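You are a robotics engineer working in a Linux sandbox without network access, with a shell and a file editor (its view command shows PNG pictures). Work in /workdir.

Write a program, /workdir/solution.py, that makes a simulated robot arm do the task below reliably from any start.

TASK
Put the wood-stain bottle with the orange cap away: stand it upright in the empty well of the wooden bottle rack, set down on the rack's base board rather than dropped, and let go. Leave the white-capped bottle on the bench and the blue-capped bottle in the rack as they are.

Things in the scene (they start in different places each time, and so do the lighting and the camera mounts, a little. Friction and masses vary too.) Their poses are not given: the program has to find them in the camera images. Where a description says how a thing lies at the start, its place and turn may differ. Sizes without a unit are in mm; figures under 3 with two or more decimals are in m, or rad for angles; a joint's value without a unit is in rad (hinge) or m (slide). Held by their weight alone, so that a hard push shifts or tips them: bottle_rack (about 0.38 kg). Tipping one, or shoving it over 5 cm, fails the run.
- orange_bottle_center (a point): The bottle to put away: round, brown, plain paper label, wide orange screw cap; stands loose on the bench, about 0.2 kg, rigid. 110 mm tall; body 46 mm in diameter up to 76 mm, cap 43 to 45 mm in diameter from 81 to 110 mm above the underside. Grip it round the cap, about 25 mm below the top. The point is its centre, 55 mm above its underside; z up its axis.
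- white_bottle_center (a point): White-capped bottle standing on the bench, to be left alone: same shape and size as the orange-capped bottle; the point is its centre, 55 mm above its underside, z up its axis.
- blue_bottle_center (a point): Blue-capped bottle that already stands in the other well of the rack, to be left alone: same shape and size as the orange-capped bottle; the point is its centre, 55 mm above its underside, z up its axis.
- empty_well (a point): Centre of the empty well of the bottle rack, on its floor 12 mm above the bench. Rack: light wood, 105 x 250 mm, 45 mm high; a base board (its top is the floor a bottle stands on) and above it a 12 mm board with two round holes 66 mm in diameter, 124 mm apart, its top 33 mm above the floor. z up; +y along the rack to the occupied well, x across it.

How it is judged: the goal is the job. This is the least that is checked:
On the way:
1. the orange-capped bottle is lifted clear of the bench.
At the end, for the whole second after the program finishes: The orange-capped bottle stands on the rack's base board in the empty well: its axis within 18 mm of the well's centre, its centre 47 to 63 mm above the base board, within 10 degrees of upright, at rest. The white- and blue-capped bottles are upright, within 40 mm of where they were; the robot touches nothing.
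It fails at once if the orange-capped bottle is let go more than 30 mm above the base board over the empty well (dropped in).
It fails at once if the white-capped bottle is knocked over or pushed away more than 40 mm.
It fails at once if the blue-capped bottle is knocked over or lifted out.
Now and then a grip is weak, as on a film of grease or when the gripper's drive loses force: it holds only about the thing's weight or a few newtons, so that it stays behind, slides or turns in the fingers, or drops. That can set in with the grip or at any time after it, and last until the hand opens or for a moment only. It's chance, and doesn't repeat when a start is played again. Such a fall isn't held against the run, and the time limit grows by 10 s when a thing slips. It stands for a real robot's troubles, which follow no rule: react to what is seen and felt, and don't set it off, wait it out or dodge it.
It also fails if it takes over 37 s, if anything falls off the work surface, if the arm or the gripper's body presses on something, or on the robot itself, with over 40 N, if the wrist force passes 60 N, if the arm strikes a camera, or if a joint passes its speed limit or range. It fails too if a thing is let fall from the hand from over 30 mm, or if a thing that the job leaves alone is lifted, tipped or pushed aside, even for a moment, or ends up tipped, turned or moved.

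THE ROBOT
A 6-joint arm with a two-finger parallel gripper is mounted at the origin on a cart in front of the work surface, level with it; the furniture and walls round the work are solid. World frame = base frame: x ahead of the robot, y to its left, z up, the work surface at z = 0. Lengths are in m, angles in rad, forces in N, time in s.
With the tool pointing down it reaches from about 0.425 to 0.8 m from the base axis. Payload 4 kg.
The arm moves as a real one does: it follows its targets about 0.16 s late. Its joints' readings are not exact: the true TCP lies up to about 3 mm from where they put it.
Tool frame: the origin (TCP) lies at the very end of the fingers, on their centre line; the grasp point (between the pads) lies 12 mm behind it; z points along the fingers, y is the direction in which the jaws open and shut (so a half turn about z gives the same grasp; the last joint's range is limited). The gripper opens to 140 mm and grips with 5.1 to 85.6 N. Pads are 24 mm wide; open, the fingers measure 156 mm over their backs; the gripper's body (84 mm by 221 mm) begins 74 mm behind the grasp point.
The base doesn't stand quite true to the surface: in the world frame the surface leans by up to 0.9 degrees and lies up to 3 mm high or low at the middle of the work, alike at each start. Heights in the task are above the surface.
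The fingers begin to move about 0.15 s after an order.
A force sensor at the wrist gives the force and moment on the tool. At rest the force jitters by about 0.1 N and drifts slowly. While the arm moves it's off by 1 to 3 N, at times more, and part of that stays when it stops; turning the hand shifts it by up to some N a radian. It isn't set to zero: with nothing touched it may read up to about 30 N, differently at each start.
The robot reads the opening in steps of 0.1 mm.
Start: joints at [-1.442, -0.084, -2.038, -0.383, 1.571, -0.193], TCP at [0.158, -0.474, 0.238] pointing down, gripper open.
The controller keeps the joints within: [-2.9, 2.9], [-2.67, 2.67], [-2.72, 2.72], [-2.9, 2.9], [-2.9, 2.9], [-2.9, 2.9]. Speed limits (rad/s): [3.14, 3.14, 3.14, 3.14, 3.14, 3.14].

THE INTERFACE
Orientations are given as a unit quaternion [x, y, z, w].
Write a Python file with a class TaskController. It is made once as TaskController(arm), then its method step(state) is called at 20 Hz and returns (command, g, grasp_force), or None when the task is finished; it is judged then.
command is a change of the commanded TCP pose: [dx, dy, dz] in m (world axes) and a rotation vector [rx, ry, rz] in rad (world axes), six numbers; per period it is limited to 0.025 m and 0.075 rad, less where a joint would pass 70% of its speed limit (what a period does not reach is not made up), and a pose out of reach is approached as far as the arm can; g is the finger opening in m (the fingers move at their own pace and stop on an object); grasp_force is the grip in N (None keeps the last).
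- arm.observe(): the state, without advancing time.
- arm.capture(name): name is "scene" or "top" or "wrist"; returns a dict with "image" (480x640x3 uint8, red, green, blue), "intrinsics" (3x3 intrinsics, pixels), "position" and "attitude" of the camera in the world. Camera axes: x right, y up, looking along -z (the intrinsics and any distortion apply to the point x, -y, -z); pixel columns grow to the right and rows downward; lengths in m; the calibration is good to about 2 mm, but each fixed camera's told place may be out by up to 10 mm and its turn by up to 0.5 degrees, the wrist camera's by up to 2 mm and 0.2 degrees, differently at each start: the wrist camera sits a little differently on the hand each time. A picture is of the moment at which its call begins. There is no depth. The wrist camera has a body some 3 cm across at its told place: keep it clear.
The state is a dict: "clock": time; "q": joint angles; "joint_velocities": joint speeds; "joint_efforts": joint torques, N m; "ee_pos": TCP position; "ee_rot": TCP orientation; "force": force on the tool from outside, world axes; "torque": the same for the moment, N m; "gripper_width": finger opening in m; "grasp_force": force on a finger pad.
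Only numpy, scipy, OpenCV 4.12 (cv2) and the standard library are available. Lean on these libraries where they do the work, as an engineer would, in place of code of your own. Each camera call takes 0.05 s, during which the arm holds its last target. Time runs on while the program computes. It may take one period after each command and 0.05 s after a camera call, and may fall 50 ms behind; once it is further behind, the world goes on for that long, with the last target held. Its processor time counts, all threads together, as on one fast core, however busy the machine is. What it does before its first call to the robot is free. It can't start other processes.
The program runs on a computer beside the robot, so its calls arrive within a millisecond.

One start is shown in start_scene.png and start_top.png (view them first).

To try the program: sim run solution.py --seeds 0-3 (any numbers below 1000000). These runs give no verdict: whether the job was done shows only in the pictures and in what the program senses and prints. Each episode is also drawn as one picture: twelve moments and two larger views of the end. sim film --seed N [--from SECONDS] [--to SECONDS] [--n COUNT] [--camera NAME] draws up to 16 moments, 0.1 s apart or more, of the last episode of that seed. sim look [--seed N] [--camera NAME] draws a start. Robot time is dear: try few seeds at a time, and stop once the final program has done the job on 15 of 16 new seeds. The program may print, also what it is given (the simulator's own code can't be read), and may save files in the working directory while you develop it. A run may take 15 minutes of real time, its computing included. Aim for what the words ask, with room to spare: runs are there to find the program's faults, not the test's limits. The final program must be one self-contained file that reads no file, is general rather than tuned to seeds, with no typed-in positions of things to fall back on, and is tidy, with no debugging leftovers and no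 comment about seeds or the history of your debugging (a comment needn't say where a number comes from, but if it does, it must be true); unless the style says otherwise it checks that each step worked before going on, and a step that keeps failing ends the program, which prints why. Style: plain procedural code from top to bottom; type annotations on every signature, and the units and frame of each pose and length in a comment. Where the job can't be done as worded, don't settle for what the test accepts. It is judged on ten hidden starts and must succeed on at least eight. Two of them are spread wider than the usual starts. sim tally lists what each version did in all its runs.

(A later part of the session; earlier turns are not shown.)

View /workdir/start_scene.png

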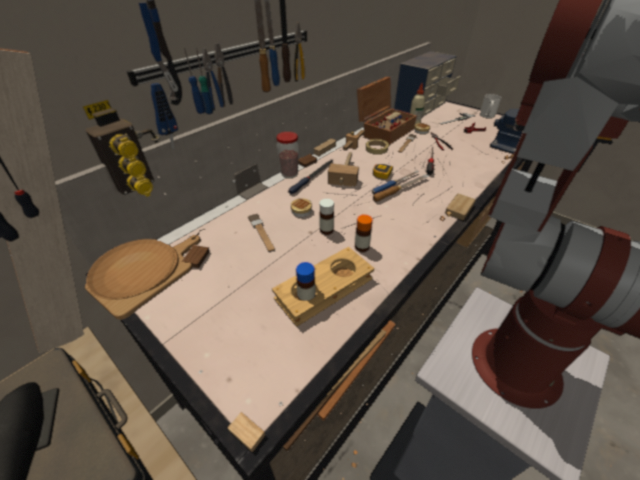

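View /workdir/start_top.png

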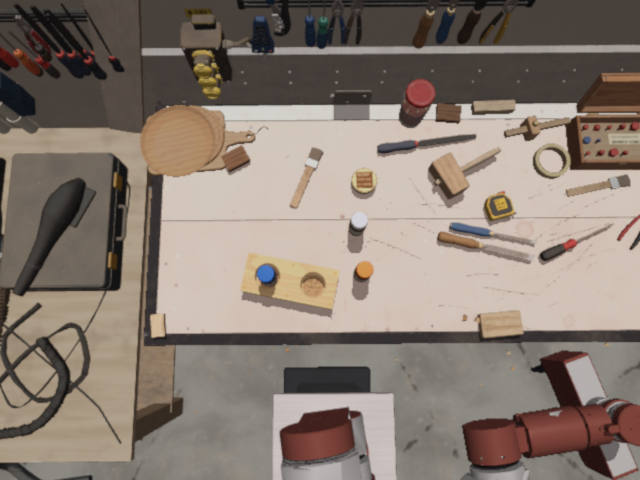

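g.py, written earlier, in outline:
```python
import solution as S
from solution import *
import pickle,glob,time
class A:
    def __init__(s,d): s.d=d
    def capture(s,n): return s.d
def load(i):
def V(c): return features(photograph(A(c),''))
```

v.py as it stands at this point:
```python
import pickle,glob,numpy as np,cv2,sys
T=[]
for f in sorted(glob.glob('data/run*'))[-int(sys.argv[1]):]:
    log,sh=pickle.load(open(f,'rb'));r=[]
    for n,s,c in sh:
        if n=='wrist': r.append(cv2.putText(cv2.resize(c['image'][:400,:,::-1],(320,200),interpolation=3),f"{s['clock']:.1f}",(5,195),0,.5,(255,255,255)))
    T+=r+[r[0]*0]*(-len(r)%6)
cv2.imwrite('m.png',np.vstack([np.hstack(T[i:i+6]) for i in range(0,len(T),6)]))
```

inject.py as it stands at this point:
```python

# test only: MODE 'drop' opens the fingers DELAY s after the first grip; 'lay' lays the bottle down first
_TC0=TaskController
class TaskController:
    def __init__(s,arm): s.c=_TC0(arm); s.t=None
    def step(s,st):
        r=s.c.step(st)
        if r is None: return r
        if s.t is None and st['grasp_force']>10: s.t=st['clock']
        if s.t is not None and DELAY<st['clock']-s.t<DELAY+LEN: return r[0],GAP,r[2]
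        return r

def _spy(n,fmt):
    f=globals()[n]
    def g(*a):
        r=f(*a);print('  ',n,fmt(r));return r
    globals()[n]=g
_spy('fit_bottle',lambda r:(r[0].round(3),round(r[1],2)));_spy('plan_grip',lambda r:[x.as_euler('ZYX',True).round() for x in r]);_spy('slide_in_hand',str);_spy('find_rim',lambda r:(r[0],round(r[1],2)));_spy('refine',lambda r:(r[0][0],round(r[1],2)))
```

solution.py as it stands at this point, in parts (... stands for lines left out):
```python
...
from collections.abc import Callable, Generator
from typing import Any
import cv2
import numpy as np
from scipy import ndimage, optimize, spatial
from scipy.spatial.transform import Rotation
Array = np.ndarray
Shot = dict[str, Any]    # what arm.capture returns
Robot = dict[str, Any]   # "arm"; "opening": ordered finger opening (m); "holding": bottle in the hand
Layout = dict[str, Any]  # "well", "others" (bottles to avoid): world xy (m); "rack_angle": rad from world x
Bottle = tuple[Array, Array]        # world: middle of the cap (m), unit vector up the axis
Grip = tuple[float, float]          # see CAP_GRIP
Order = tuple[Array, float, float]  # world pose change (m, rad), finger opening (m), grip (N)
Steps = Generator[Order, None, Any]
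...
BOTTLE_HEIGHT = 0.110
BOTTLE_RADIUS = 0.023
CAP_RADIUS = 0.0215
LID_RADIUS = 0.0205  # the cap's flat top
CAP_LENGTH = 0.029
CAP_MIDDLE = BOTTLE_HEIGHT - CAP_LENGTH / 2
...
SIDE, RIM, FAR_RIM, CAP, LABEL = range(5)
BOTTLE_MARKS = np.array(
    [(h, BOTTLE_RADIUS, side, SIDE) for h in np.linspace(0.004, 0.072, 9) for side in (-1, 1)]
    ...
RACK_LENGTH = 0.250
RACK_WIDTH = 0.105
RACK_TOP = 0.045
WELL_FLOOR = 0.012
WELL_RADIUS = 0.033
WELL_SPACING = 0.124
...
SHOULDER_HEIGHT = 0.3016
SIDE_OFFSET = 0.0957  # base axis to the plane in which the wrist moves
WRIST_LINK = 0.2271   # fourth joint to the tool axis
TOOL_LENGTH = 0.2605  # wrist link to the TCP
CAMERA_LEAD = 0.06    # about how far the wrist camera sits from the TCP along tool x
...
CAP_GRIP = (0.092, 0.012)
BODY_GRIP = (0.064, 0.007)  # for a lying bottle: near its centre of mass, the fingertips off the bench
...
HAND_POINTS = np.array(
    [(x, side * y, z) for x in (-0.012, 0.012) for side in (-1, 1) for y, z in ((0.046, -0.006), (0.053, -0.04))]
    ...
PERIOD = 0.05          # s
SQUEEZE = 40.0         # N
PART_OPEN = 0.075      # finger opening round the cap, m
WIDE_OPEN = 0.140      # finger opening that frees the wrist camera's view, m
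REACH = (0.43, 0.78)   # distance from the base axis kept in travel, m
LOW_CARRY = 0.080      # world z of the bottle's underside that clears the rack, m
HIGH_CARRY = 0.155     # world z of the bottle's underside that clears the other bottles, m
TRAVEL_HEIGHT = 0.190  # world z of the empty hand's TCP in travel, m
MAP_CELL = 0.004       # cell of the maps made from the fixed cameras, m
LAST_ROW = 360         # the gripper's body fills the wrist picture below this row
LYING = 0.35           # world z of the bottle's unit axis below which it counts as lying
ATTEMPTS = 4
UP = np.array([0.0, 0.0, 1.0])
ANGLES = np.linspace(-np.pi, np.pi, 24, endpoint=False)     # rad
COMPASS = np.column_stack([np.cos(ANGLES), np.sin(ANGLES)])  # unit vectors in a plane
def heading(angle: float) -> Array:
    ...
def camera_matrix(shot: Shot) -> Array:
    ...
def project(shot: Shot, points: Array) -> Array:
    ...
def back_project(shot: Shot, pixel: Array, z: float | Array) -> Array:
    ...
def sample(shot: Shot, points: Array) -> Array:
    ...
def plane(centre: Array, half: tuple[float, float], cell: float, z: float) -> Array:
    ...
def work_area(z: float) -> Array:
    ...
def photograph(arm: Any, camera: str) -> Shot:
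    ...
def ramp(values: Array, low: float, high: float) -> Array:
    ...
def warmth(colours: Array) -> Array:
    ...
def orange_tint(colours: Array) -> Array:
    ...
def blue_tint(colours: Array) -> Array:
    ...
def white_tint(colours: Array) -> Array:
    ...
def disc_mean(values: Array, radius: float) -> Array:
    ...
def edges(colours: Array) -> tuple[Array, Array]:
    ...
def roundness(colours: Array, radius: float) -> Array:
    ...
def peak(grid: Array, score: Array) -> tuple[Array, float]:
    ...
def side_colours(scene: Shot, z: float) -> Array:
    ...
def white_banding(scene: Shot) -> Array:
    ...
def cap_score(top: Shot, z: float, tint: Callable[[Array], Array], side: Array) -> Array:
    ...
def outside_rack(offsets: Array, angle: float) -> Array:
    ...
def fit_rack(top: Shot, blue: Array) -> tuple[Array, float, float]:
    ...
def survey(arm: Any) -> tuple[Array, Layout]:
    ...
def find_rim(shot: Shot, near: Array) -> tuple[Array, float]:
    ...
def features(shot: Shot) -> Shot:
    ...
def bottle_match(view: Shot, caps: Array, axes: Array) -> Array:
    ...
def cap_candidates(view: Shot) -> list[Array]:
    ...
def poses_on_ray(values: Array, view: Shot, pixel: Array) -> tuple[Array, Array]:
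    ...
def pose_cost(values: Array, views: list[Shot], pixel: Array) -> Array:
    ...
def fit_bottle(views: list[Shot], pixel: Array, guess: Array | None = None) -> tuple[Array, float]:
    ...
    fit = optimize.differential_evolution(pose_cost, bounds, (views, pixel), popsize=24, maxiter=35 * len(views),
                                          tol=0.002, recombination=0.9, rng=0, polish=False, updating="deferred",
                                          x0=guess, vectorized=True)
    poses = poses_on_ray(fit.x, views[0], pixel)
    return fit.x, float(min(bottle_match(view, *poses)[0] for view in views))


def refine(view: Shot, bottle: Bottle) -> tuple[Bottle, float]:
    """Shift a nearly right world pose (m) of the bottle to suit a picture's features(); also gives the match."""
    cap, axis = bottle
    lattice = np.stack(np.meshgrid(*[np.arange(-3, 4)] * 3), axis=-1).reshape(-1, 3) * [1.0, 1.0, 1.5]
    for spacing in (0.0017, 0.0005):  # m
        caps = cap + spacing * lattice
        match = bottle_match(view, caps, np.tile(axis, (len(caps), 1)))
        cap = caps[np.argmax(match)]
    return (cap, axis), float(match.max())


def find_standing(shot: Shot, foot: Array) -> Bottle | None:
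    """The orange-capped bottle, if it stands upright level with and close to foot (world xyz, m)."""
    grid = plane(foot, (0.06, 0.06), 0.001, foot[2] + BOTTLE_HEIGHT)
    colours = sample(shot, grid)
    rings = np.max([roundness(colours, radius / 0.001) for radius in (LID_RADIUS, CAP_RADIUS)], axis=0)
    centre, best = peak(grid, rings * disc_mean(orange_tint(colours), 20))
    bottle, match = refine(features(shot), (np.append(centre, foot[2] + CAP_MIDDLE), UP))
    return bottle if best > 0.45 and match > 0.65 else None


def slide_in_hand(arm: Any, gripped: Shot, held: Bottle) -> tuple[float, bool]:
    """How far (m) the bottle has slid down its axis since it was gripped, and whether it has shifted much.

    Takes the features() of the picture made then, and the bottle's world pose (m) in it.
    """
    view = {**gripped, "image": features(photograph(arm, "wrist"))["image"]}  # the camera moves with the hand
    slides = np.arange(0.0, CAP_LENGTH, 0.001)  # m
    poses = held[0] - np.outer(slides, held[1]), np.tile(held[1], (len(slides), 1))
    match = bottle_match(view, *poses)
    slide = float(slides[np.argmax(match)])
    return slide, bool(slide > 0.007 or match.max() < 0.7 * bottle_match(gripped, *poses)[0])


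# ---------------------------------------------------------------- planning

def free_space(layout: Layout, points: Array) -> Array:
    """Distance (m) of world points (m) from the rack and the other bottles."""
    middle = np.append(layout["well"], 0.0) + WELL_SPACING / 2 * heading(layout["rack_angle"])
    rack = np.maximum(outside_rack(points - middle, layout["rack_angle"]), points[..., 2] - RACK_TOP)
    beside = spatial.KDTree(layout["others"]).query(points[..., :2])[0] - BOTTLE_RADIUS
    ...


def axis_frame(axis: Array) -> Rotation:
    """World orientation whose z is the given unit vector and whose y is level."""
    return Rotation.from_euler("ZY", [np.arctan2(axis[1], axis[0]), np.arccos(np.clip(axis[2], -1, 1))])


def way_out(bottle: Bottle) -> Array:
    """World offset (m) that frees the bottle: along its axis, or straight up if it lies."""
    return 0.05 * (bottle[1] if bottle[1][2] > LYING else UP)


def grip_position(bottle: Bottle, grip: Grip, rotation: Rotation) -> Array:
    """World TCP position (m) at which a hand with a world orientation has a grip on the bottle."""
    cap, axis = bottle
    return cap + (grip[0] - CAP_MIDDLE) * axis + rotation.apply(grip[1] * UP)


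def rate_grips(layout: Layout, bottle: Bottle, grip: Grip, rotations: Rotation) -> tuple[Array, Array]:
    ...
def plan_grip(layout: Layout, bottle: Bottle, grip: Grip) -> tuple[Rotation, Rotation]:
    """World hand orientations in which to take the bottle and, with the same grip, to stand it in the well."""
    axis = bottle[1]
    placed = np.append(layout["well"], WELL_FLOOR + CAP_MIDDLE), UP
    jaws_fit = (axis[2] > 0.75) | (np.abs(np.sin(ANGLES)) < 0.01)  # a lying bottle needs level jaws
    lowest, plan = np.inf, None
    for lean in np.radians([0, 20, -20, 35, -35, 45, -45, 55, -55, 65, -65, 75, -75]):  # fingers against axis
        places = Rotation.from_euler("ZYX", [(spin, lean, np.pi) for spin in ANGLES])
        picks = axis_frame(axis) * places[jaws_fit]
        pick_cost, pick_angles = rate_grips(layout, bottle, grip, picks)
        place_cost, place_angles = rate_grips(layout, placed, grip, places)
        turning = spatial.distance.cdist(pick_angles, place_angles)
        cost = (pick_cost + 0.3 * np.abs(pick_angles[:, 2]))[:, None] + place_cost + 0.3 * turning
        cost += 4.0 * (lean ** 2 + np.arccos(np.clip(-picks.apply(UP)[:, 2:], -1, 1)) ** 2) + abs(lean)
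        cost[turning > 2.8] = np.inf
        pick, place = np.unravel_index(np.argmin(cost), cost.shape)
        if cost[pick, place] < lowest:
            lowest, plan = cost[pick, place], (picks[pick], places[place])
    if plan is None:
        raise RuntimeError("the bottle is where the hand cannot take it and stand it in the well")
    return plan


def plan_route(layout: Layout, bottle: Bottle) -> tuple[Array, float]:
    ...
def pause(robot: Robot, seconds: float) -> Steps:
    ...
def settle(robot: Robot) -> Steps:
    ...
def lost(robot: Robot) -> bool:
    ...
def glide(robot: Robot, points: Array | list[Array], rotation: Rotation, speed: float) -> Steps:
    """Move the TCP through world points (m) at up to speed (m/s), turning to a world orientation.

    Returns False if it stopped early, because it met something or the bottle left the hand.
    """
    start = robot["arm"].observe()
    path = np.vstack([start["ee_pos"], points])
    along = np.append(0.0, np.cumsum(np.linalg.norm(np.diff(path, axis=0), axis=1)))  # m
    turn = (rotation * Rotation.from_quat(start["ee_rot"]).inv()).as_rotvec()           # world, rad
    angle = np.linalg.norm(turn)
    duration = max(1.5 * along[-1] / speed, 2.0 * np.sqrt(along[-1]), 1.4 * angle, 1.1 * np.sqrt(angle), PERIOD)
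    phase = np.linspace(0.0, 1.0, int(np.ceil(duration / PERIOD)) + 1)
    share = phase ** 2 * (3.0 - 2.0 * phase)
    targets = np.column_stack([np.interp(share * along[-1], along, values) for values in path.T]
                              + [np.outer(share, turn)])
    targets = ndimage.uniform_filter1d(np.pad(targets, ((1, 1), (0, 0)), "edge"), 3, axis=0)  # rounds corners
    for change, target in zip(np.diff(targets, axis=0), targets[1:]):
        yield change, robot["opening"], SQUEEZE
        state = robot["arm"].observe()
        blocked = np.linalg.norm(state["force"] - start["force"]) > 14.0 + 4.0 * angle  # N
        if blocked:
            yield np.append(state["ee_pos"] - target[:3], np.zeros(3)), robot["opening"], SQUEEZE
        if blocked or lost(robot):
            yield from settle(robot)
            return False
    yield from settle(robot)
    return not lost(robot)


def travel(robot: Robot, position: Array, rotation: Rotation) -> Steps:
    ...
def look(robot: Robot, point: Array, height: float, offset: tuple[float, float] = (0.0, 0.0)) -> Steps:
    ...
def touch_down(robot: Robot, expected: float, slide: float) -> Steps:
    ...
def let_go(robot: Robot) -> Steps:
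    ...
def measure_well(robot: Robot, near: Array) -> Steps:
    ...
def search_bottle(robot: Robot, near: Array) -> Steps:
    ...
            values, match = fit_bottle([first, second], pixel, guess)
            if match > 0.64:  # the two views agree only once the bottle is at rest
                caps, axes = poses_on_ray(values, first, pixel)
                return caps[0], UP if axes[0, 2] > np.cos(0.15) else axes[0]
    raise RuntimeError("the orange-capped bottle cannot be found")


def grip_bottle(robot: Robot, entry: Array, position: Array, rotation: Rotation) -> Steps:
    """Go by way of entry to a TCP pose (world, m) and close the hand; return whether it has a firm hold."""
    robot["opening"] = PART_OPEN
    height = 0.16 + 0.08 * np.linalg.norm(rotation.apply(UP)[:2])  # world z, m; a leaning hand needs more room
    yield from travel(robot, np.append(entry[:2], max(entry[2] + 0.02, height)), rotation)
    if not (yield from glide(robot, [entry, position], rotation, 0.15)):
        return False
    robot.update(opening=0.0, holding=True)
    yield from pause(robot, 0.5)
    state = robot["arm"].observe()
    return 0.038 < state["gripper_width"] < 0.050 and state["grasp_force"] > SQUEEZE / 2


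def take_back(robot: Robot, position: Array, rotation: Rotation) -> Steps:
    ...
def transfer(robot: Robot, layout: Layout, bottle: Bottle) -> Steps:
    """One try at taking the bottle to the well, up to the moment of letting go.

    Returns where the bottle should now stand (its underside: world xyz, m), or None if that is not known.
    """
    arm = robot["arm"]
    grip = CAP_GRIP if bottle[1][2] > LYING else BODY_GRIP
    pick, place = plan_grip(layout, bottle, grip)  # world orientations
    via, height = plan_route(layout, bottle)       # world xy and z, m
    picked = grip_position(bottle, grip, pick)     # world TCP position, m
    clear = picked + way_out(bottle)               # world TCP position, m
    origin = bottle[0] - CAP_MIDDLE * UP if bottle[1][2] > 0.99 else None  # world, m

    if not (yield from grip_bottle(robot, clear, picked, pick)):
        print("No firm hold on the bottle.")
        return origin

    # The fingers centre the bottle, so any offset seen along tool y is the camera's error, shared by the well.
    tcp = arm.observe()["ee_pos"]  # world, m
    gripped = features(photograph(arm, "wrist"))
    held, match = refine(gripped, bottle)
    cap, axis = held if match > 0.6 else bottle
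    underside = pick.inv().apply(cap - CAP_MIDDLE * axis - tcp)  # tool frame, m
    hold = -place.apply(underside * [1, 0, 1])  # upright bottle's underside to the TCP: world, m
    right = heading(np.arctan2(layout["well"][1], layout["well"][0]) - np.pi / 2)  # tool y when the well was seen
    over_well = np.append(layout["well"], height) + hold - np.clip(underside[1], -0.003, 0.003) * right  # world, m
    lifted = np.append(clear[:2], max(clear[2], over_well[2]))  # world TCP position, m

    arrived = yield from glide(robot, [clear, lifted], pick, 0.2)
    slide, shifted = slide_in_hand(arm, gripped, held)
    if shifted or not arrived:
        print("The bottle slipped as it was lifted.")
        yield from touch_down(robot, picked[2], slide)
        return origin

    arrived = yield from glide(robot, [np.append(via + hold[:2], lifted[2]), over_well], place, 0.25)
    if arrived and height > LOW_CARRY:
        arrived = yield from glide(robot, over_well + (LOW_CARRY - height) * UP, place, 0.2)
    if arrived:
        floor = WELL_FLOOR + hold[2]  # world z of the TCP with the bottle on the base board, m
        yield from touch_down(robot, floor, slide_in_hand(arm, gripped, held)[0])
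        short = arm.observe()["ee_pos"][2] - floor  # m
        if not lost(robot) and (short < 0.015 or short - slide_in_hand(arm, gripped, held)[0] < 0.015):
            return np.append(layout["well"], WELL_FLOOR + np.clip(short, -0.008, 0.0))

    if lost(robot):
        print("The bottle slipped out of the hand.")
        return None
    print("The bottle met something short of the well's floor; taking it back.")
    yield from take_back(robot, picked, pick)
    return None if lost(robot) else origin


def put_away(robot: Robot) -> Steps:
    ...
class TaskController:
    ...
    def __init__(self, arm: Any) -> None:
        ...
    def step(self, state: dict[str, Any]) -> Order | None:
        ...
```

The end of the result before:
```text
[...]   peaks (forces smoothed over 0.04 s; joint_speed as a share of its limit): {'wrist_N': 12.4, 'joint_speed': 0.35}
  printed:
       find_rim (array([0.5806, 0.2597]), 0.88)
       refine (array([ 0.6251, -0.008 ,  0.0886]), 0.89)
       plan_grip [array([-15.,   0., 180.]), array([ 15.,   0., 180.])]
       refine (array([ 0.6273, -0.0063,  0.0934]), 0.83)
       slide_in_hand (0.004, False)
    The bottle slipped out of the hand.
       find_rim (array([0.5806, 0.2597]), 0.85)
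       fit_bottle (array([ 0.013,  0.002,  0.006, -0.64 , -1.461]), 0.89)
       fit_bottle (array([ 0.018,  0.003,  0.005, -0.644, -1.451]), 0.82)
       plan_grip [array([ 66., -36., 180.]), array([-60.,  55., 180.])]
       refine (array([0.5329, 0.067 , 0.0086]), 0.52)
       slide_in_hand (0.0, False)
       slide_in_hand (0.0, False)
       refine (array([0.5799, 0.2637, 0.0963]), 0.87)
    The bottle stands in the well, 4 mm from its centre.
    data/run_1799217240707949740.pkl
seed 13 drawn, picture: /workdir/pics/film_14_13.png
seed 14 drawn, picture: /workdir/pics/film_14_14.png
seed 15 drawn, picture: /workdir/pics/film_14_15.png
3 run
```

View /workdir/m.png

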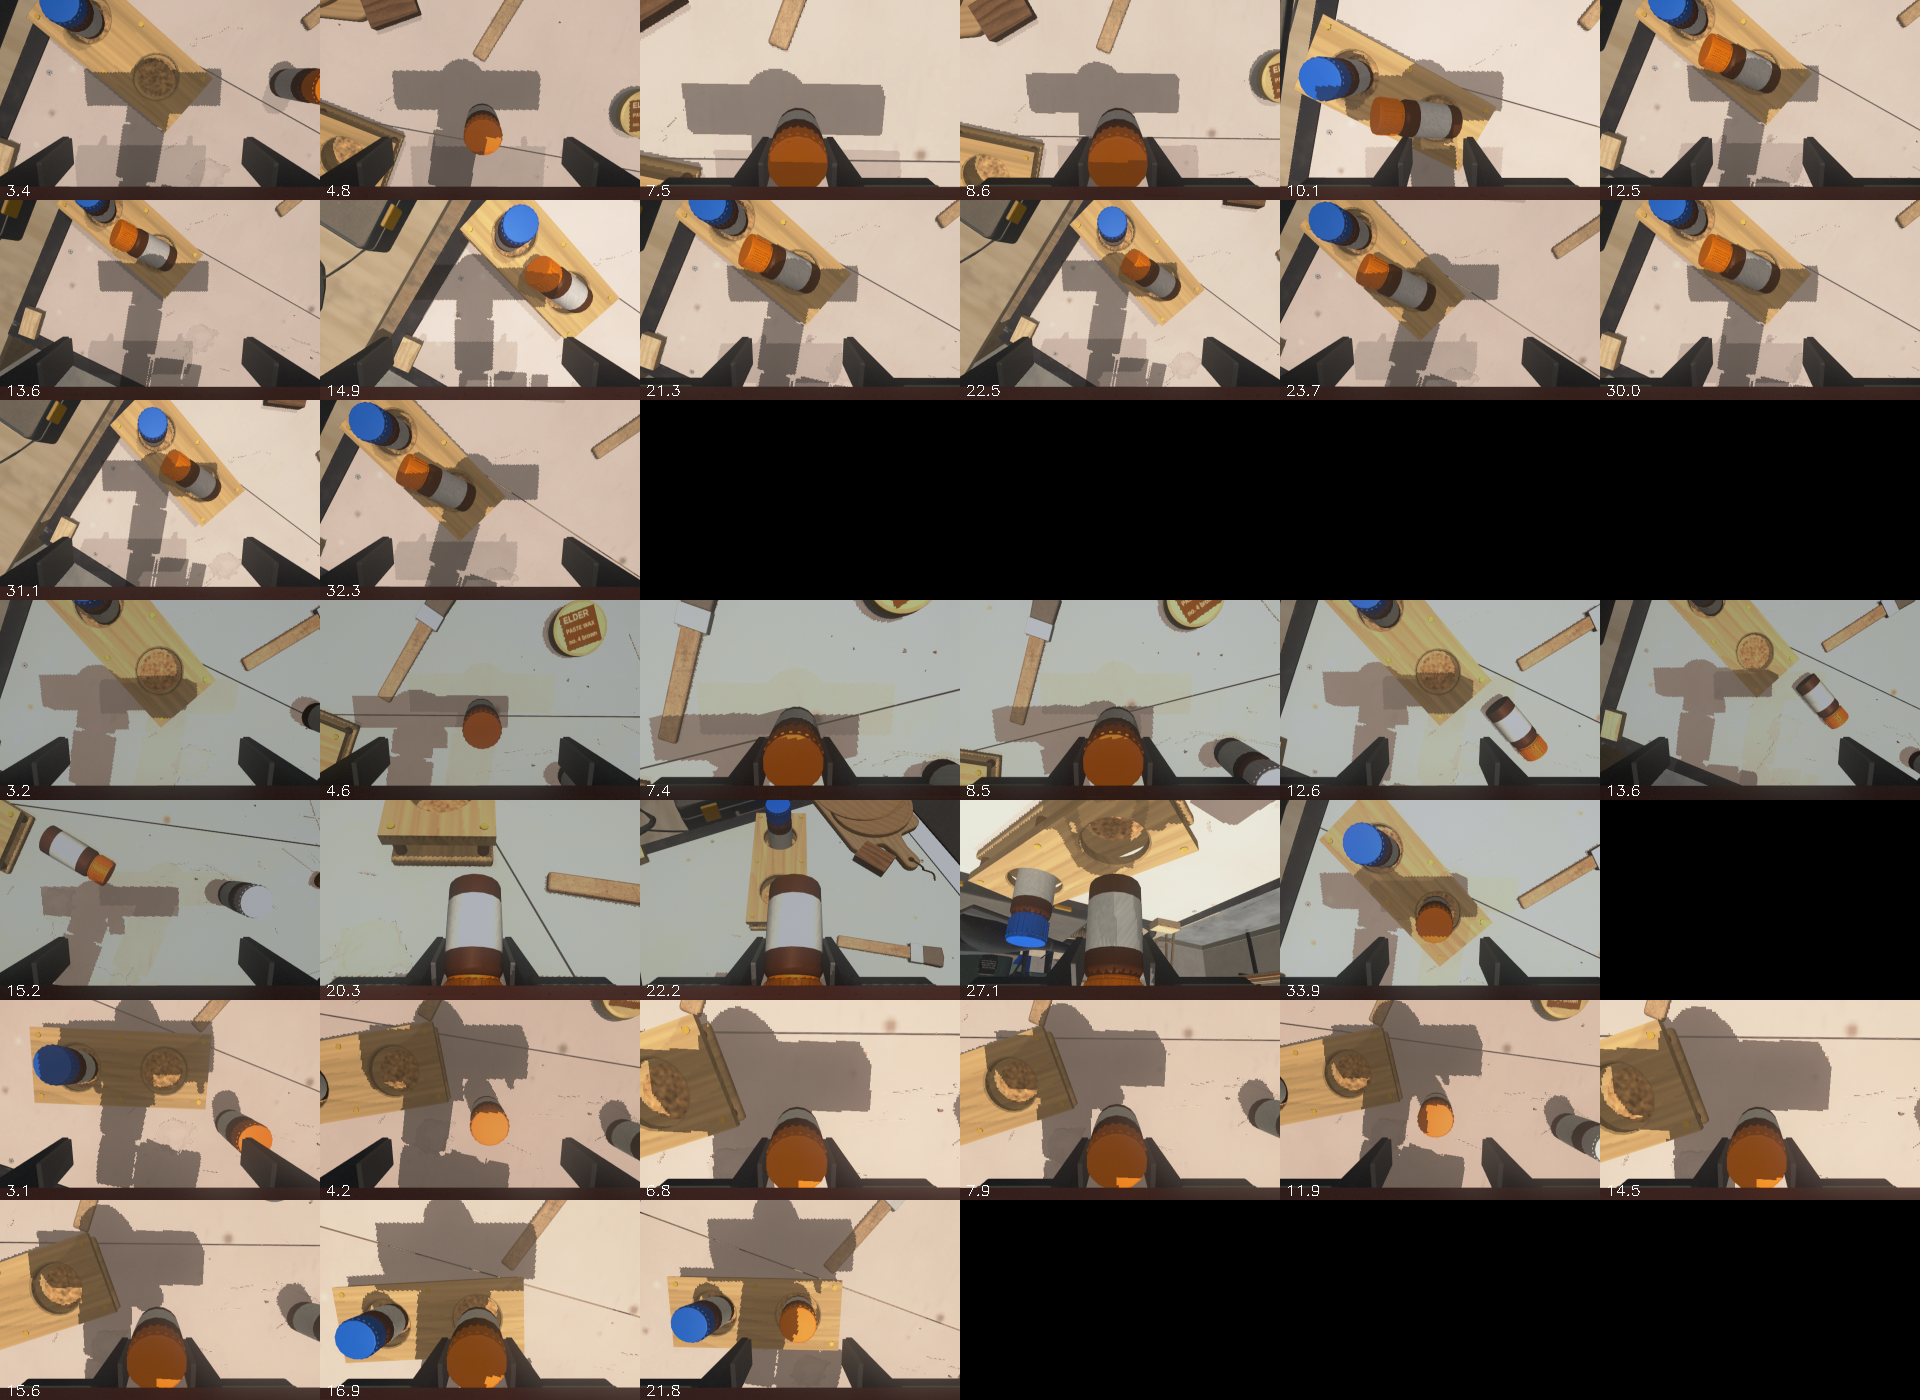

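```bash
cd /workdir; cat > ed.py <<'E'
s=open('solution.py').read()
def rep(a,b):
    global s
    assert s.count(a)==1,(a,s.count(a));s=s.replace(a,b)
def block(a,b,t):
    global s
    i=s.index(a);j=s.index(b,i);s=s[:i]+t+s[j:]
def save(): open('solution.py','w').write(s)
E
python3 - <<'E'
from ed import *
block("def way_out","def grip_position","")
rep("(axis[2] > 0.75) | (np.abs(np.sin(ANGLES)) < 0.01)  # a lying bottle needs level jaws","(axis[2] > 0.99) | (np.abs(np.sin(ANGLES)) < 0.01)  # the jaws must be level")
block("def grip_bottle","        return False",'''def grip_bottle(robot: Robot, position: Array, rotation: Rotation) -> Steps:
    """Come straight down to a TCP pose (world, m) and close the hand; return whether it has a firm hold."""
    robot["opening"] = PART_OPEN
    height = 0.16 + 0.08 * np.linalg.norm(rotation.apply(UP)[:2])  # world z, m; a leaning hand needs more room
    yield from travel(robot, np.append(position[:2], max(position[2] + 0.07, height)), rotation)
    if not (yield from glide(robot, position, rotation, 0.15)):
''')
rep("    clear = picked + way_out(bottle)               # world TCP position, m\n","")
rep("grip_bottle(robot, clear, picked, pick)","grip_bottle(robot, picked, pick)")
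rep("np.append(clear[:2], max(clear[2], over_well[2]))","np.append(picked[:2], over_well[2])")
rep("glide(robot, [clear, lifted], pick","glide(robot, lifted, pick")
block("def refine","    for spacing",'''def refine(view: Shot, bottle: Bottle, free_height: bool) -> tuple[Bottle, float]:
    """Shift a nearly right world pose (m) of the bottle to suit a picture's features(); also gives the match."""
    cap, axis = bottle
    steps = np.arange(-3.0, 4.0)
    lattice = np.stack(np.meshgrid(steps, steps, 1.5 * steps if free_height else [0.0]), axis=-1).reshape(-1, 3)
''')
rep("foot[2] + CAP_MIDDLE), UP))","foot[2] + CAP_MIDDLE), UP), free_height=True)")
rep('''    held, match = refine(gripped, bottle)
    cap, axis = held if match > 0.6 else bottle
''','''    seen, match = refine(gripped, bottle, free_height=False)
    cap, axis = held = seen if match > 0.6 else bottle
''')
block("def slide_in_hand","# ---------------------------------------------------------------- planning",'''def slide_in_hand(arm: Any, gripped: Shot, held: Bottle) -> float:
    """How far (m) the bands of label and cap have moved down the bottle's axis since it was gripped.

    Takes the features() of the picture made then, and the bottle's world pose (m) in it.
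    """
    view = {**gripped, "image": features(photograph(arm, "wrist"))["image"]}  # the camera moves with the hand
    cap, axis = held
    flank = np.cross(axis, gripped["position"] - cap)
    turns = Rotation.from_rotvec(np.outer(np.linspace(-0.4, 0.4, 7) - np.pi / 2, axis))
    arc = cap + turns.apply(BOTTLE_RADIUS * flank / np.linalg.norm(flank))       # facing the camera: world, m
    strip = arc + np.outer(np.arange(0.03, 0.105, 0.001) - CAP_MIDDLE, axis)[:, None]  # world, m
    before = sample(gripped, strip)[..., 2:]
    visible = (project(gripped, strip)[..., 1:] < LAST_ROW - 1)
    slides = np.arange(0.0, CAP_LENGTH, 0.001)  # m
    misfits = [np.mean(visible * (sample(view, strip - slide * axis)[..., 2:] - before) ** 2) for slide in slides]
    return float(slides[np.argmin(misfits + 0.2 * slides)])  # without evidence, it has not slid


''')
rep('''    slide, shifted = slide_in_hand(arm, gripped, held)
    if shifted or not arrived:''','''    slide = slide_in_hand(arm, gripped, held)  # m
    if slide > 0.007 or not arrived:''')
rep("floor, slide_in_hand(arm, gripped, held)[0])","floor, slide_in_hand(arm, gripped, held))")
rep("held)[0] < 0.015","held) < 0.015")
rep("visible = (project(gripped, strip)[..., 1:] < LAST_ROW - 1)","visible = project(gripped, strip)[..., 1:] < LAST_ROW - 1")
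save()
E
cat > i.py <<'E'
from g import *
for r in range(len(F)):
    W,St=load(r);log,sh=pickle.load(open(F[r],'rb'));g=4 if r<2 else 2
    b=find_standing(photograph(A(W[1]),''),St[g]['ee_pos']*[1,1,0]);v=V(W[g]);h,m=refine(v,b,False)
    e=find_standing(photograph(A(W[-1]),''),St[-1]['ee_pos']*[1,1,0]+.006*UP)
    G=[s for s in St if s['grasp_force']>10 and s['ee_pos'][2]<.1];low=[s for s,_ in log if s['grasp_force']>10][-1]['ee_pos'][2]
    print(r,'bench',round((b[0][2]-CAP_MIDDLE)*1e3,1),Rotation.from_quat(St[g]['ee_rot']).inv().apply(h[0]-St[g]['ee_pos'])*1e3,round(m,2),[slide_in_hand(A(W[g+k]),v,h) for k in(1,2)],'rise felt',round((low-G[-1]['ee_pos'][2])*1e3,1),'seen',e and round((e[0][2]-b[0][2])*1e3,1))
E
python3 i.py
```

```text
0 bench 2.3 [ -2.65    0.567 -18.38 ] 0.88 [0.0, 0.0] rise felt 6.0 seen 3.8
1 bench -2.8 [ -3.72   -0.304 -12.939] 0.87 [0.0, 0.001] rise felt 11.3 seen 4.5
2 bench -6.2 [-1.819  0.245 -9.26 ] 0.83 [0.001, 0.013000000000000001] rise felt 7.6 seen 4.8
3 bench -6.6 [-1.248 -1.945 -9.026] 0.87 [0.0, 0.0] rise felt 11.1 seen 9.0
4 bench -5.1 [ -4.198  -0.2   -10.406] 0.87 [0.001, 0.001] rise felt 9.6 seen 6.8
5 bench -2.3 [  2.903  -1.711 -13.056] 0.85 [0.0, 0.002] rise felt 8.7 seen 3.2
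6 bench -6.2 [-4.898  0.504 -9.361] 0.88 [0.0, 0.0] rise felt 82.1 seen None
7 bench -5.8 [-4.897  0.006 -9.562] 0.8 [0.0, 0.028] rise felt 80.9 seen None
8 bench -7.3 [ -0.195   0.002 -14.942] 0.89 [0.0, 0.0] rise felt 41.6 seen None
9 bench -6.2 [  1.299  -2.114 -16.309] 0.82 [0.001, 0.028] rise felt 50.9 seen 7.8
10 bench -7.7 [  1.1    -0.804 -16.315] 0.82 [0.002, 0.001] rise felt 10.3 seen 8.3
```

```bash
cd /workdir; python3 - <<'E'
from ed import *
block("    before = sample(gripped, strip)","# ---------------------------------------------------------------- planning",'''    visible = project(gripped, strip)[4:, :, 1:] < LAST_ROW - 1
    slides = np.arange(0.0, CAP_LENGTH, 0.001)  # m
    bands = np.array([sample(gripped, strip)] + [sample(view, strip - slide * axis) for slide in slides])[..., 2:]
    borders = (visible * (bands[:, 4:] - bands[:, :-4])).reshape(len(bands), -1)
    borders /= np.linalg.norm(borders, axis=1, keepdims=True) + 0.5
    return float(slides[np.argmax(borders[1:] @ borders[0] - 3.0 * slides)])  # without evidence, it has not slid


''')
save()
E
python3 i.py; python3 - <<'E'
from g import *
for r in (8,9,10): print([(round(s['ee_pos'][2],4),round(s['gripper_width'],4)) for s in load(r)[1] if s['grasp_force']>10])
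E
sed -i 's/return r\[0\],GAP,r\[2\]/return (r[0],GAP,r[2]) if GAP else (r[0],st["gripper_width"]+.0004,5.1)/' inject.py
(cat solution.py; echo "DELAY=2.35;LEN=.2;GAP=.047"; cat inject.py logwrap.py) > t.py; sim run t.py --seeds 13
(cat solution.py; echo "DELAY=2.0;LEN=.051;GAP=.0435"; cat inject.py logwrap.py) > t.py; sim run t.py --seeds 19
(cat solution.py; echo "DELAY=.2;LEN=.5;GAP=.046"; cat inject.py logwrap.py) > t.py; sim run t.py --seeds 2; python3 v.py 3
```

View /workdir/m.png

```text
0 bench 2.3 [ -2.65    0.567 -18.38 ] 0.88 [0.0, 0.0] rise felt 6.0 seen 3.8
1 bench -2.8 [ -3.72   -0.304 -12.939] 0.87 [0.0, 0.001] rise felt 11.3 seen 4.5
2 bench -6.2 [-1.819  0.245 -9.26 ] 0.83 [0.001, 0.013000000000000001] rise felt 7.6 seen 4.8
3 bench -6.6 [-1.248 -1.945 -9.026] 0.87 [0.0, 0.0] rise felt 11.1 seen 9.0
4 bench -5.1 [ -4.198  -0.2   -10.406] 0.87 [0.0, 0.001] rise felt 9.6 seen 6.8
5 bench -2.3 [  2.903  -1.711 -13.056] 0.85 [0.0, 0.001] rise felt 8.7 seen 3.2
6 bench -6.2 [-4.898  0.504 -9.361] 0.88 [0.0, 0.0] rise felt 82.1 seen None
7 bench -5.8 [-4.897  0.006 -9.562] 0.8 [0.0, 0.0] rise felt 80.9 seen None
8 bench -7.3 [ -0.195   0.002 -14.942] 0.89 [0.0, 0.0] rise felt 41.6 seen None
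9 bench -6.2 [  1.299  -2.114 -16.309] 0.82 [0.001, 0.01] rise felt 50.9 seen 7.8
10 bench -7.7 [  1.1    -0.804 -16.315] 0.82 [0.006, 0.0] rise felt 10.3 seen 8.3
[(np.float64(0.0732), 0.042), (np.float64(0.1597), 0.042)]
[(np.float64(0.073), 0.0421), (np.float64(0.1532), 0.0421), (np.float64(0.0137), 0.0452), (np.float64(0.2127), 0.0452), (np.float64(0.1408), 0.0452)]
[(np.float64(0.0715), 0.0422), (np.float64(0.1503), 0.042), (np.float64(0.0739), 0.042), (np.float64(0.158), 0.042), (np.float64(0.1608), 0.042)]
seed 13: ran (6.08 s, 0.13 s of it while the program computed)
  peaks (forces smoothed over 0.04 s; joint_speed as a share of its limit): {'wrist_N': 1.65, 'joint_speed': 0.35}
  printed:
       find_rim (array([0.5762, 0.2997]), 0.83)
    Traceback (most recent call last):
      File "/workdir/t.py", line 770, in step
        try: r=s.c.step(st)
               ~~~~~~~~^^^^
      File "/workdir/t.py", line 746, in step
        r=s.c.step(st)
      File "/workdir/t.py", line 735, in step
        return next(self.orders, None)
      File "/workdir/t.py", line 700, in put_away
        bottle = find_standing(shot, np.append(orange, 0.0))
      File "/workdir/t.py", line 367, in find_standing
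        bottle, match = refine(features(shot), (np.append(centre, foot[2] + CAP_MIDDLE), UP), free_height=True)
                        ~~~~~~^^^^^^^^^^^^^^^^^^^^^^^^^^^^^^^^^^^^^^^^^^^^^^^^^^^^^^^^^^^^^^^^^^^^^^^^^^^^^^^^^
    TypeError: _spy.<locals>.g() got an unexpected keyword argument 'free_height'
    
    data/run_1799218130231657195.pkl
seed 13 drawn, picture: /workdir/pics/film_15_13.png
1 run
seed 19: ran (5.45 s, 0.15 s of it while the program computed)
  peaks (forces smoothed over 0.04 s; joint_speed as a share of its limit): {'wrist_N': 1.46, 'joint_speed': 0.35}
  printed:
       find_rim (array([0.5956, 0.1672]), 0.85)
    Traceback (most recent call last):
      File "/workdir/t.py", line 770, in step
        try: r=s.c.step(st)
               ~~~~~~~~^^^^
      File "/workdir/t.py", line 746, in step
        r=s.c.step(st)
      File "/workdir/t.py", line 735, in step
        return next(self.orders, None)
      File "/workdir/t.py", line 700, in put_away
        bottle = find_standing(shot, np.append(orange, 0.0))
      File "/workdir/t.py", line 367, in find_standing
        bottle, match = refine(features(shot), (np.append(centre, foot[2] + CAP_MIDDLE), UP), free_height=True)
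                        ~~~~~~^^^^^^^^^^^^^^^^^^^^^^^^^^^^^^^^^^^^^^^^^^^^^^^^^^^^^^^^^^^^^^^^^^^^^^^^^^^^^^^^^
    TypeError: _spy.<locals>.g() got an unexpected keyword argument 'free_height'
    
    data/run_1799218151779351041.pkl
seed 19 drawn, picture: /workdir/pics/film_16_19.png
1 run
seed 2: ran (6.05 s, 0.15 s of it while the program computed)
  peaks (forces smoothed over 0.04 s; joint_speed as a share of its limit): {'wrist_N': 1.7, 'joint_speed': 0.35}
  printed:
       find_rim (array([0.4256, 0.2532]), 0.96)
    Traceback (most recent call last):
      File "/workdir/t.py", line 770, in step
        try: r=s.c.step(st)
               ~~~~~~~~^^^^
      File "/workdir/t.py", line 746, in step
        r=s.c.step(st)
      File "/workdir/t.py", line 735, in step
        return next(self.orders, None)
      File "/workdir/t.py", line 700, in put_away
        bottle = find_standing(shot, np.append(orange, 0.0))
      File "/workdir/t.py", line 367, in find_standing
        bottle, match = refine(features(shot), (np.append(centre, foot[2] + CAP_MIDDLE), UP), free_height=True)
                        ~~~~~~^^^^^^^^^^^^^^^^^^^^^^^^^^^^^^^^^^^^^^^^^^^^^^^^^^^^^^^^^^^^^^^^^^^^^^^^^^^^^^^^^
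    TypeError: _spy.<locals>.g() got an unexpected keyword argument 'free_height'
    
    data/run_1799218172713700149.pkl
seed 2 drawn, picture: /workdir/pics/film_17_2.png
1 run
```

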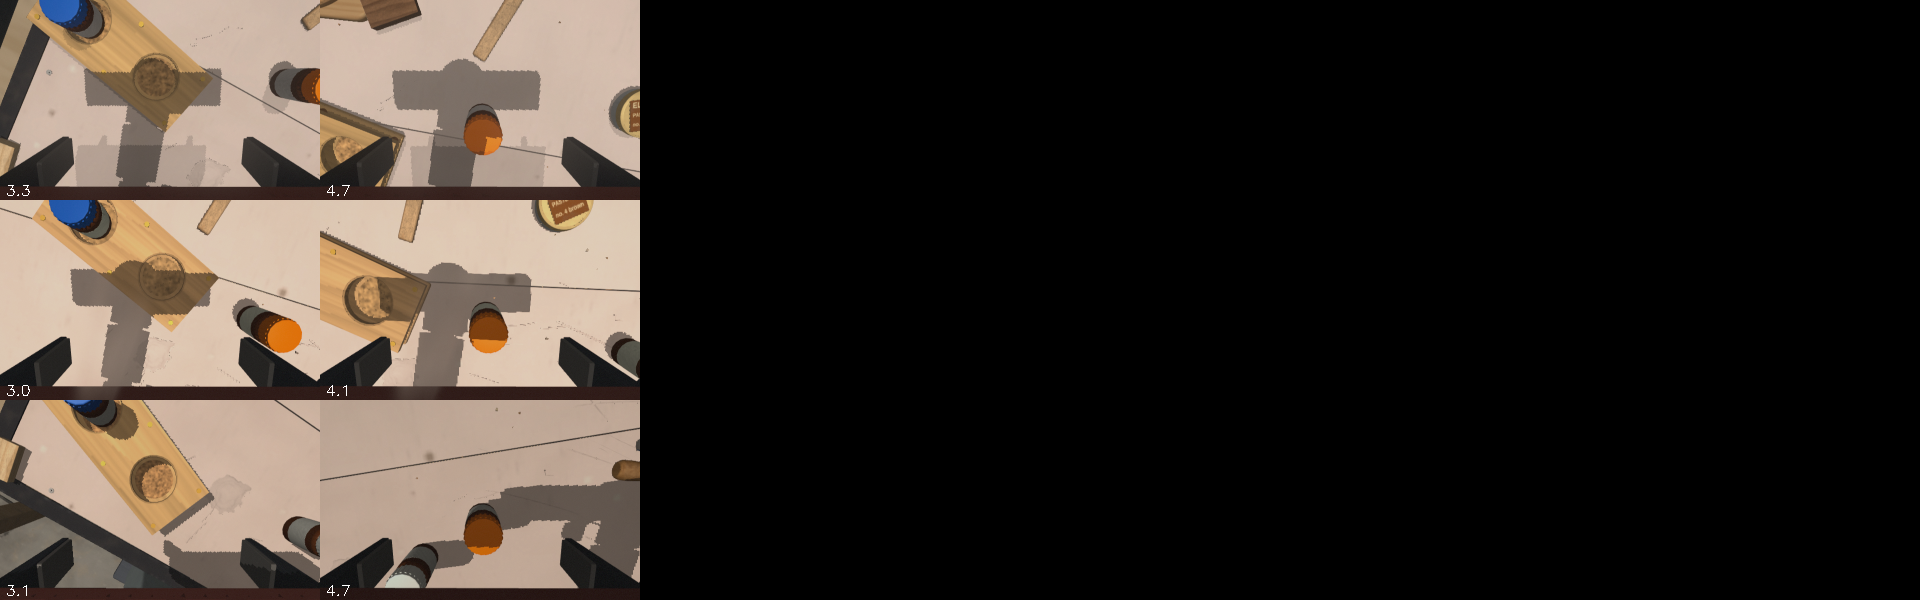

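```bash
cd /workdir; ls data/run* | tail -3 | xargs rm; sed -i 's/def g(\*a):/def g(*a,**k):/; s/r=f(\*a);/r=f(*a,**k);/' inject.py; python3 - <<'E'
from g import *
T=[]
for r,I in ((2,(2,3,4)),(10,(2,3,5)),(9,(2,3,3))):
    W,St=load(r);row=[]
    for i in I:
        v=V(W[i])['image'];row+=[cv2.convertScaleAbs(W[i]['image'][200:360,240:390,::-1],alpha=1.8),(np.dstack([v[...,3],v[...,3]*0,v[...,2]])*255).astype('u1')[200:360,240:390]]
    x=cv2.resize(np.hstack(row),None,fx=2,fy=2);x[[40,70,100],::3]=255;T.append(x)
cv2.imwrite('m.png',np.vstack(T))
log,sh=pickle.load(open(F[10],'rb'))
for st,r in log[::2]:
    if 6.3<st['clock']<10.5: print(round(st['clock'],2),st['ee_pos'][2].round(4),st['force'].round(1),round(st['gripper_width'],4),round(st['grasp_force'],1))
E
```

View /workdir/m.png

```text
6.32 0.0721 [ 5.9  4.9 -2.5] 0.075 0.0
6.42 0.0719 [ 5.9  4.7 -2.6] 0.075 0.0
6.52 0.0717 [ 6.2  5.  -2.6] 0.0612 0.0
6.62 0.0716 [ 6.4  4.9 -3.3] 0.0424 36.9
6.72 0.0715 [ 6.2  5.1 -2.6] 0.0422 36.7
6.87 0.0722 [6.1 5.2 0.8] 0.0426 10.8
6.97 0.0722 [6.2 5.5 0.4] 0.0426 10.2
7.07 0.0734 [ 6.2  4.4 -5.2] 0.0425 10.1
7.17 0.0814 [ 6.3  3.7 -6.9] 0.042 39.8
7.27 0.0972 [ 5.7  2.9 -6. ] 0.042 39.8
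7.37 0.1147 [ 6.3  4.3 -4.6] 0.042 39.8
7.47 0.1315 [ 5.8  4.8 -3.7] 0.042 39.8
7.57 0.1439 [ 5.6  4.6 -4.1] 0.042 39.8
7.67 0.1493 [ 5.9  4.9 -4.1] 0.042 39.8
7.77 0.15 [ 5.8  4.7 -5.1] 0.042 39.8
7.87 0.1503 [ 5.7  4.9 -4.9] 0.042 39.8
8.02 0.151 [ 6.1  5.  -4.8] 0.042 39.8
8.12 0.1503 [ 6.7  4.5 -4. ] 0.042 39.8
8.22 0.1454 [ 6.5  6.1 -5.5] 0.042 39.8
8.32 0.1403 [ 6.   4.5 -4.5] 0.042 39.8
8.42 0.136 [ 5.5  3.9 -4.7] 0.042 39.8
8.52 0.1315 [ 6.3  4.6 -4.9] 0.042 39.8
8.62 0.127 [ 6.2  4.2 -5.1] 0.042 39.8
8.72 0.1225 [ 6.5  4.3 -4.9] 0.042 39.8
8.82 0.118 [ 6.1  4.5 -4.6] 0.042 39.8
8.92 0.1135 [ 6.3  4.  -4.8] 0.042 39.8
9.02 0.109 [ 6.3  5.5 -5. ] 0.042 39.8
9.12 0.1045 [ 5.5  4.8 -5.8] 0.042 39.8
9.22 0.1004 [ 5.8  4.8 -2.9] 0.0449 0.0
9.32 0.0964 [ 5.7  5.3 -2.6] 0.0468 0.0
9.42 0.0939 [3.8 5.3 9.2] 0.0408 40.0
9.52 0.0939 [3.6 5.1 8.8] 0.0407 40.0
9.62 0.0939 [3.8 4.9 4.9] 0.0407 39.9
9.72 0.0939 [4.2 4.9 4.5] 0.0407 39.9
9.82 0.0939 [4.3 4.8 4.7] 0.0407 39.9
9.92 0.0919 [ 4.9  5.  -4.2] 0.0545 0.0
10.02 0.0925 [ 6.3  4.5 -2.6] 0.0715 0.0
10.12 0.0922 [ 6.2  4.6 -2.6] 0.0746 0.0
10.22 0.0933 [ 5.9  5.1 -3.7] 0.075 0.0
10.32 0.1006 [ 6.6  5.9 -4.9] 0.075 0.0
10.42 0.1161 [ 6.4  3.8 -3.7] 0.075 0.0
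```

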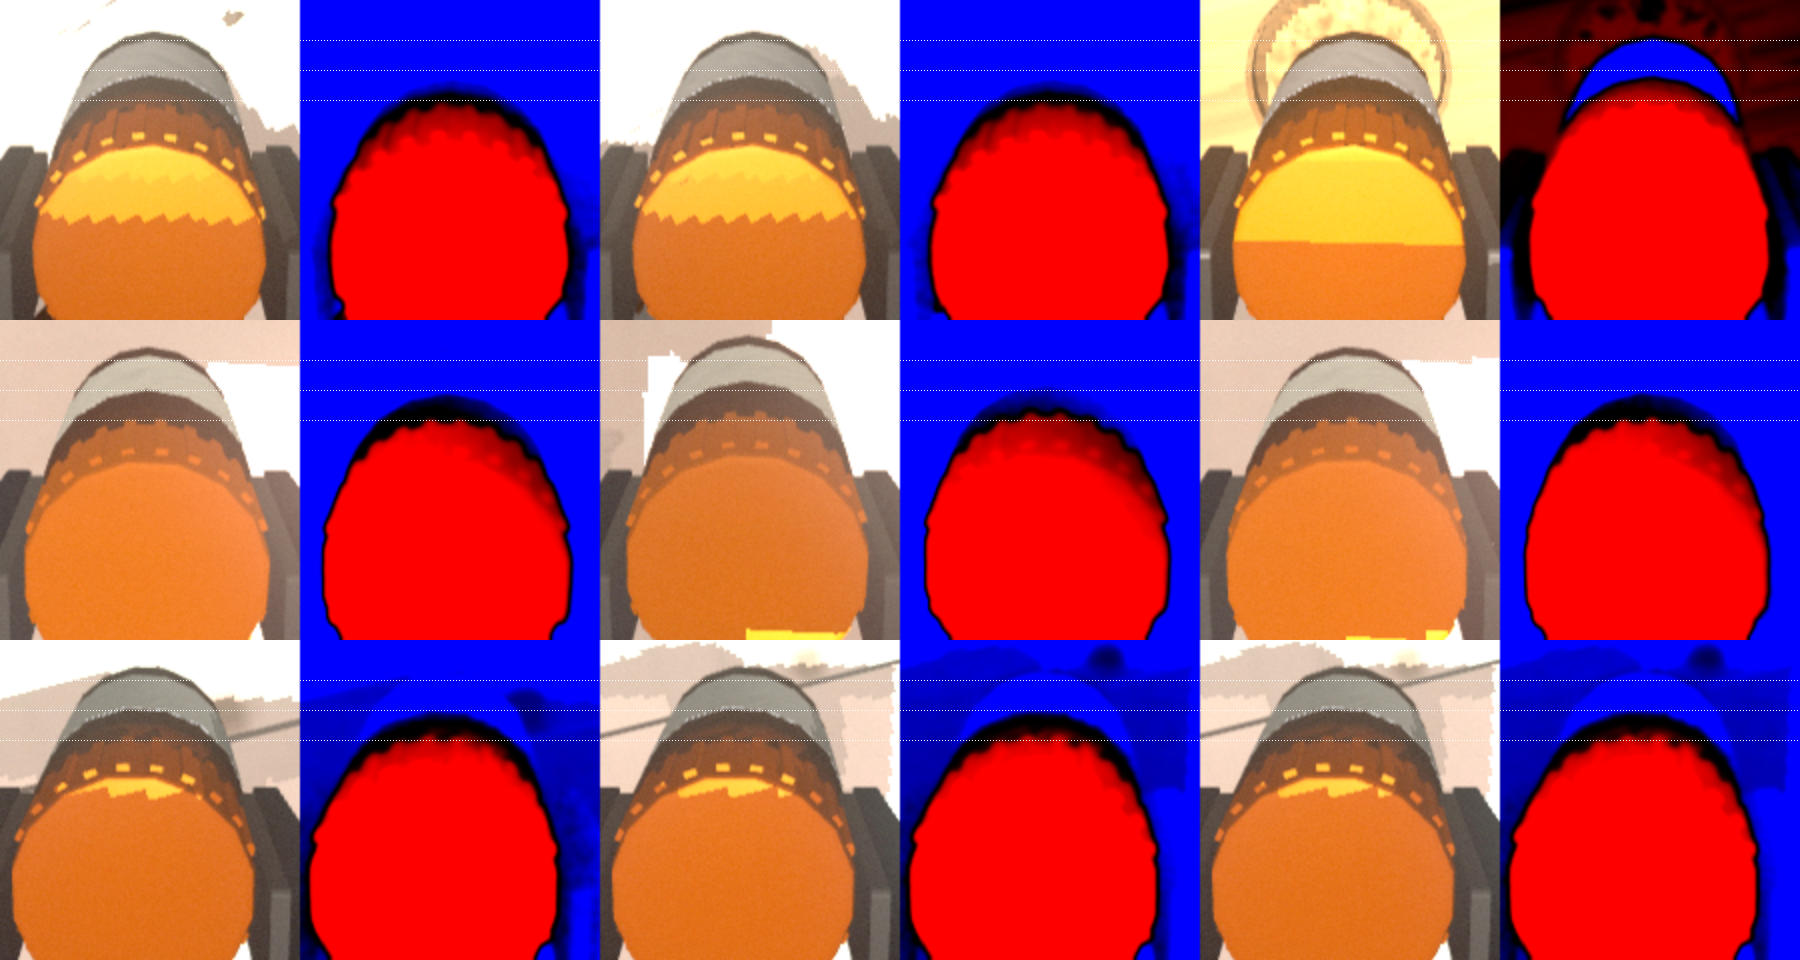

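```bash
cd /workdir; python3 - <<'E'
from ed import *
rep("    Takes the features() of the picture made then,","    Takes the wrist picture made then,")
rep('features(photograph(arm, "wrist"))["image"]}','photograph(arm, "wrist")["image"]}')
rep("np.arange(0.03, 0.105, 0.001)","np.arange(0.01, 0.115, 0.001)")
rep('''for slide in slides])[..., 2:]
    borders = (visible * (bands[:, 4:] - bands[:, :-4])).reshape(len(bands), -1)''','''for slide in slides]) + 0.08
    borders = (visible * np.tanh(5.0 * np.log(bands[:, 4:] / bands[:, :-4]))).reshape(len(bands), -1)''')
rep('''    gripped = features(photograph(arm, "wrist"))
    seen, match = refine(gripped,''','''    gripped = photograph(arm, "wrist")
    seen, match = refine(features(gripped),''')
save()
E
sed -i "s/A(W\[g+k\]),v,h/A(W[g+k]),photograph(A(W[g]),''),h/" i.py; python3 i.py
(cat solution.py; echo "DELAY=2.0;LEN=.051;GAP=.044"; cat inject.py logwrap.py) > t.py; sim run t.py --seeds 19
```

```text
0 bench 2.3 [ -2.65    0.567 -18.38 ] 0.88 [0.0, 0.0] rise felt 6.0 seen 3.8
1 bench -2.8 [ -3.72   -0.304 -12.939] 0.87 [0.0, 0.0] rise felt 11.3 seen 4.5
2 bench -6.2 [-1.819  0.245 -9.26 ] 0.83 [0.0, 0.0] rise felt 7.6 seen 4.8
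3 bench -6.6 [-1.248 -1.945 -9.026] 0.87 [0.0, 0.0] rise felt 11.1 seen 9.0
4 bench -5.1 [ -4.198  -0.2   -10.406] 0.87 [0.0, 0.0] rise felt 9.6 seen 6.8
5 bench -2.3 [  2.903  -1.711 -13.056] 0.85 [0.001, 0.001] rise felt 8.7 seen 3.2
6 bench -6.2 [-4.898  0.504 -9.361] 0.88 [0.0, 0.002] rise felt 82.1 seen None
7 bench -5.8 [-4.897  0.006 -9.562] 0.8 [0.0, 0.028] rise felt 80.9 seen None
8 bench -7.3 [ -0.195   0.002 -14.942] 0.89 [0.0, 0.028] rise felt 41.6 seen None
9 bench -6.2 [  1.299  -2.114 -16.309] 0.82 [0.0, 0.007] rise felt 50.9 seen 7.8
10 bench -7.7 [  1.1    -0.804 -16.315] 0.82 [0.011, 0.028] rise felt 10.3 seen 8.3
seed 19: ran (30.55 s, 0.4 s of it while the program computed)
  peaks (forces smoothed over 0.04 s; joint_speed as a share of its limit): {'wrist_N': 9.13, 'joint_speed': 0.36}
  printed:
       find_rim (array([0.5956, 0.1672]), 0.85)
       refine (array([0.5728, 0.0045, 0.0907]), 0.99)
       plan_grip [array([-15.,   0., 180.]), array([  0.,   0., 180.])]
       refine (array([0.5728, 0.0057, 0.0907]), 0.88)
       slide_in_hand 0.0
    The bottle slipped out of the hand.
       find_rim (array([0.5966, 0.1642]), 0.67)
       fit_bottle (array([0.067, 0.   , 0.005, 0.175, 1.261]), 0.91)
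       fit_bottle (array([ 0.072, -0.001,  0.005,  0.169,  1.246]), 0.87)
       plan_grip [array([ 82.,   7., 180.]), array([ 75., -65., 180.])]
       refine (array([0.6017, 0.2284, 0.0724]), 0.55)
       slide_in_hand 0.0
       slide_in_hand 0.0
       refine (array([0.5954, 0.1672, 0.1014]), 0.94)
    The bottle stands in the well, 0 mm from its centre.
    data/run_1799218377371714911.pkl
seed 19 drawn, picture: /workdir/pics/film_18_19.png
1 run
```

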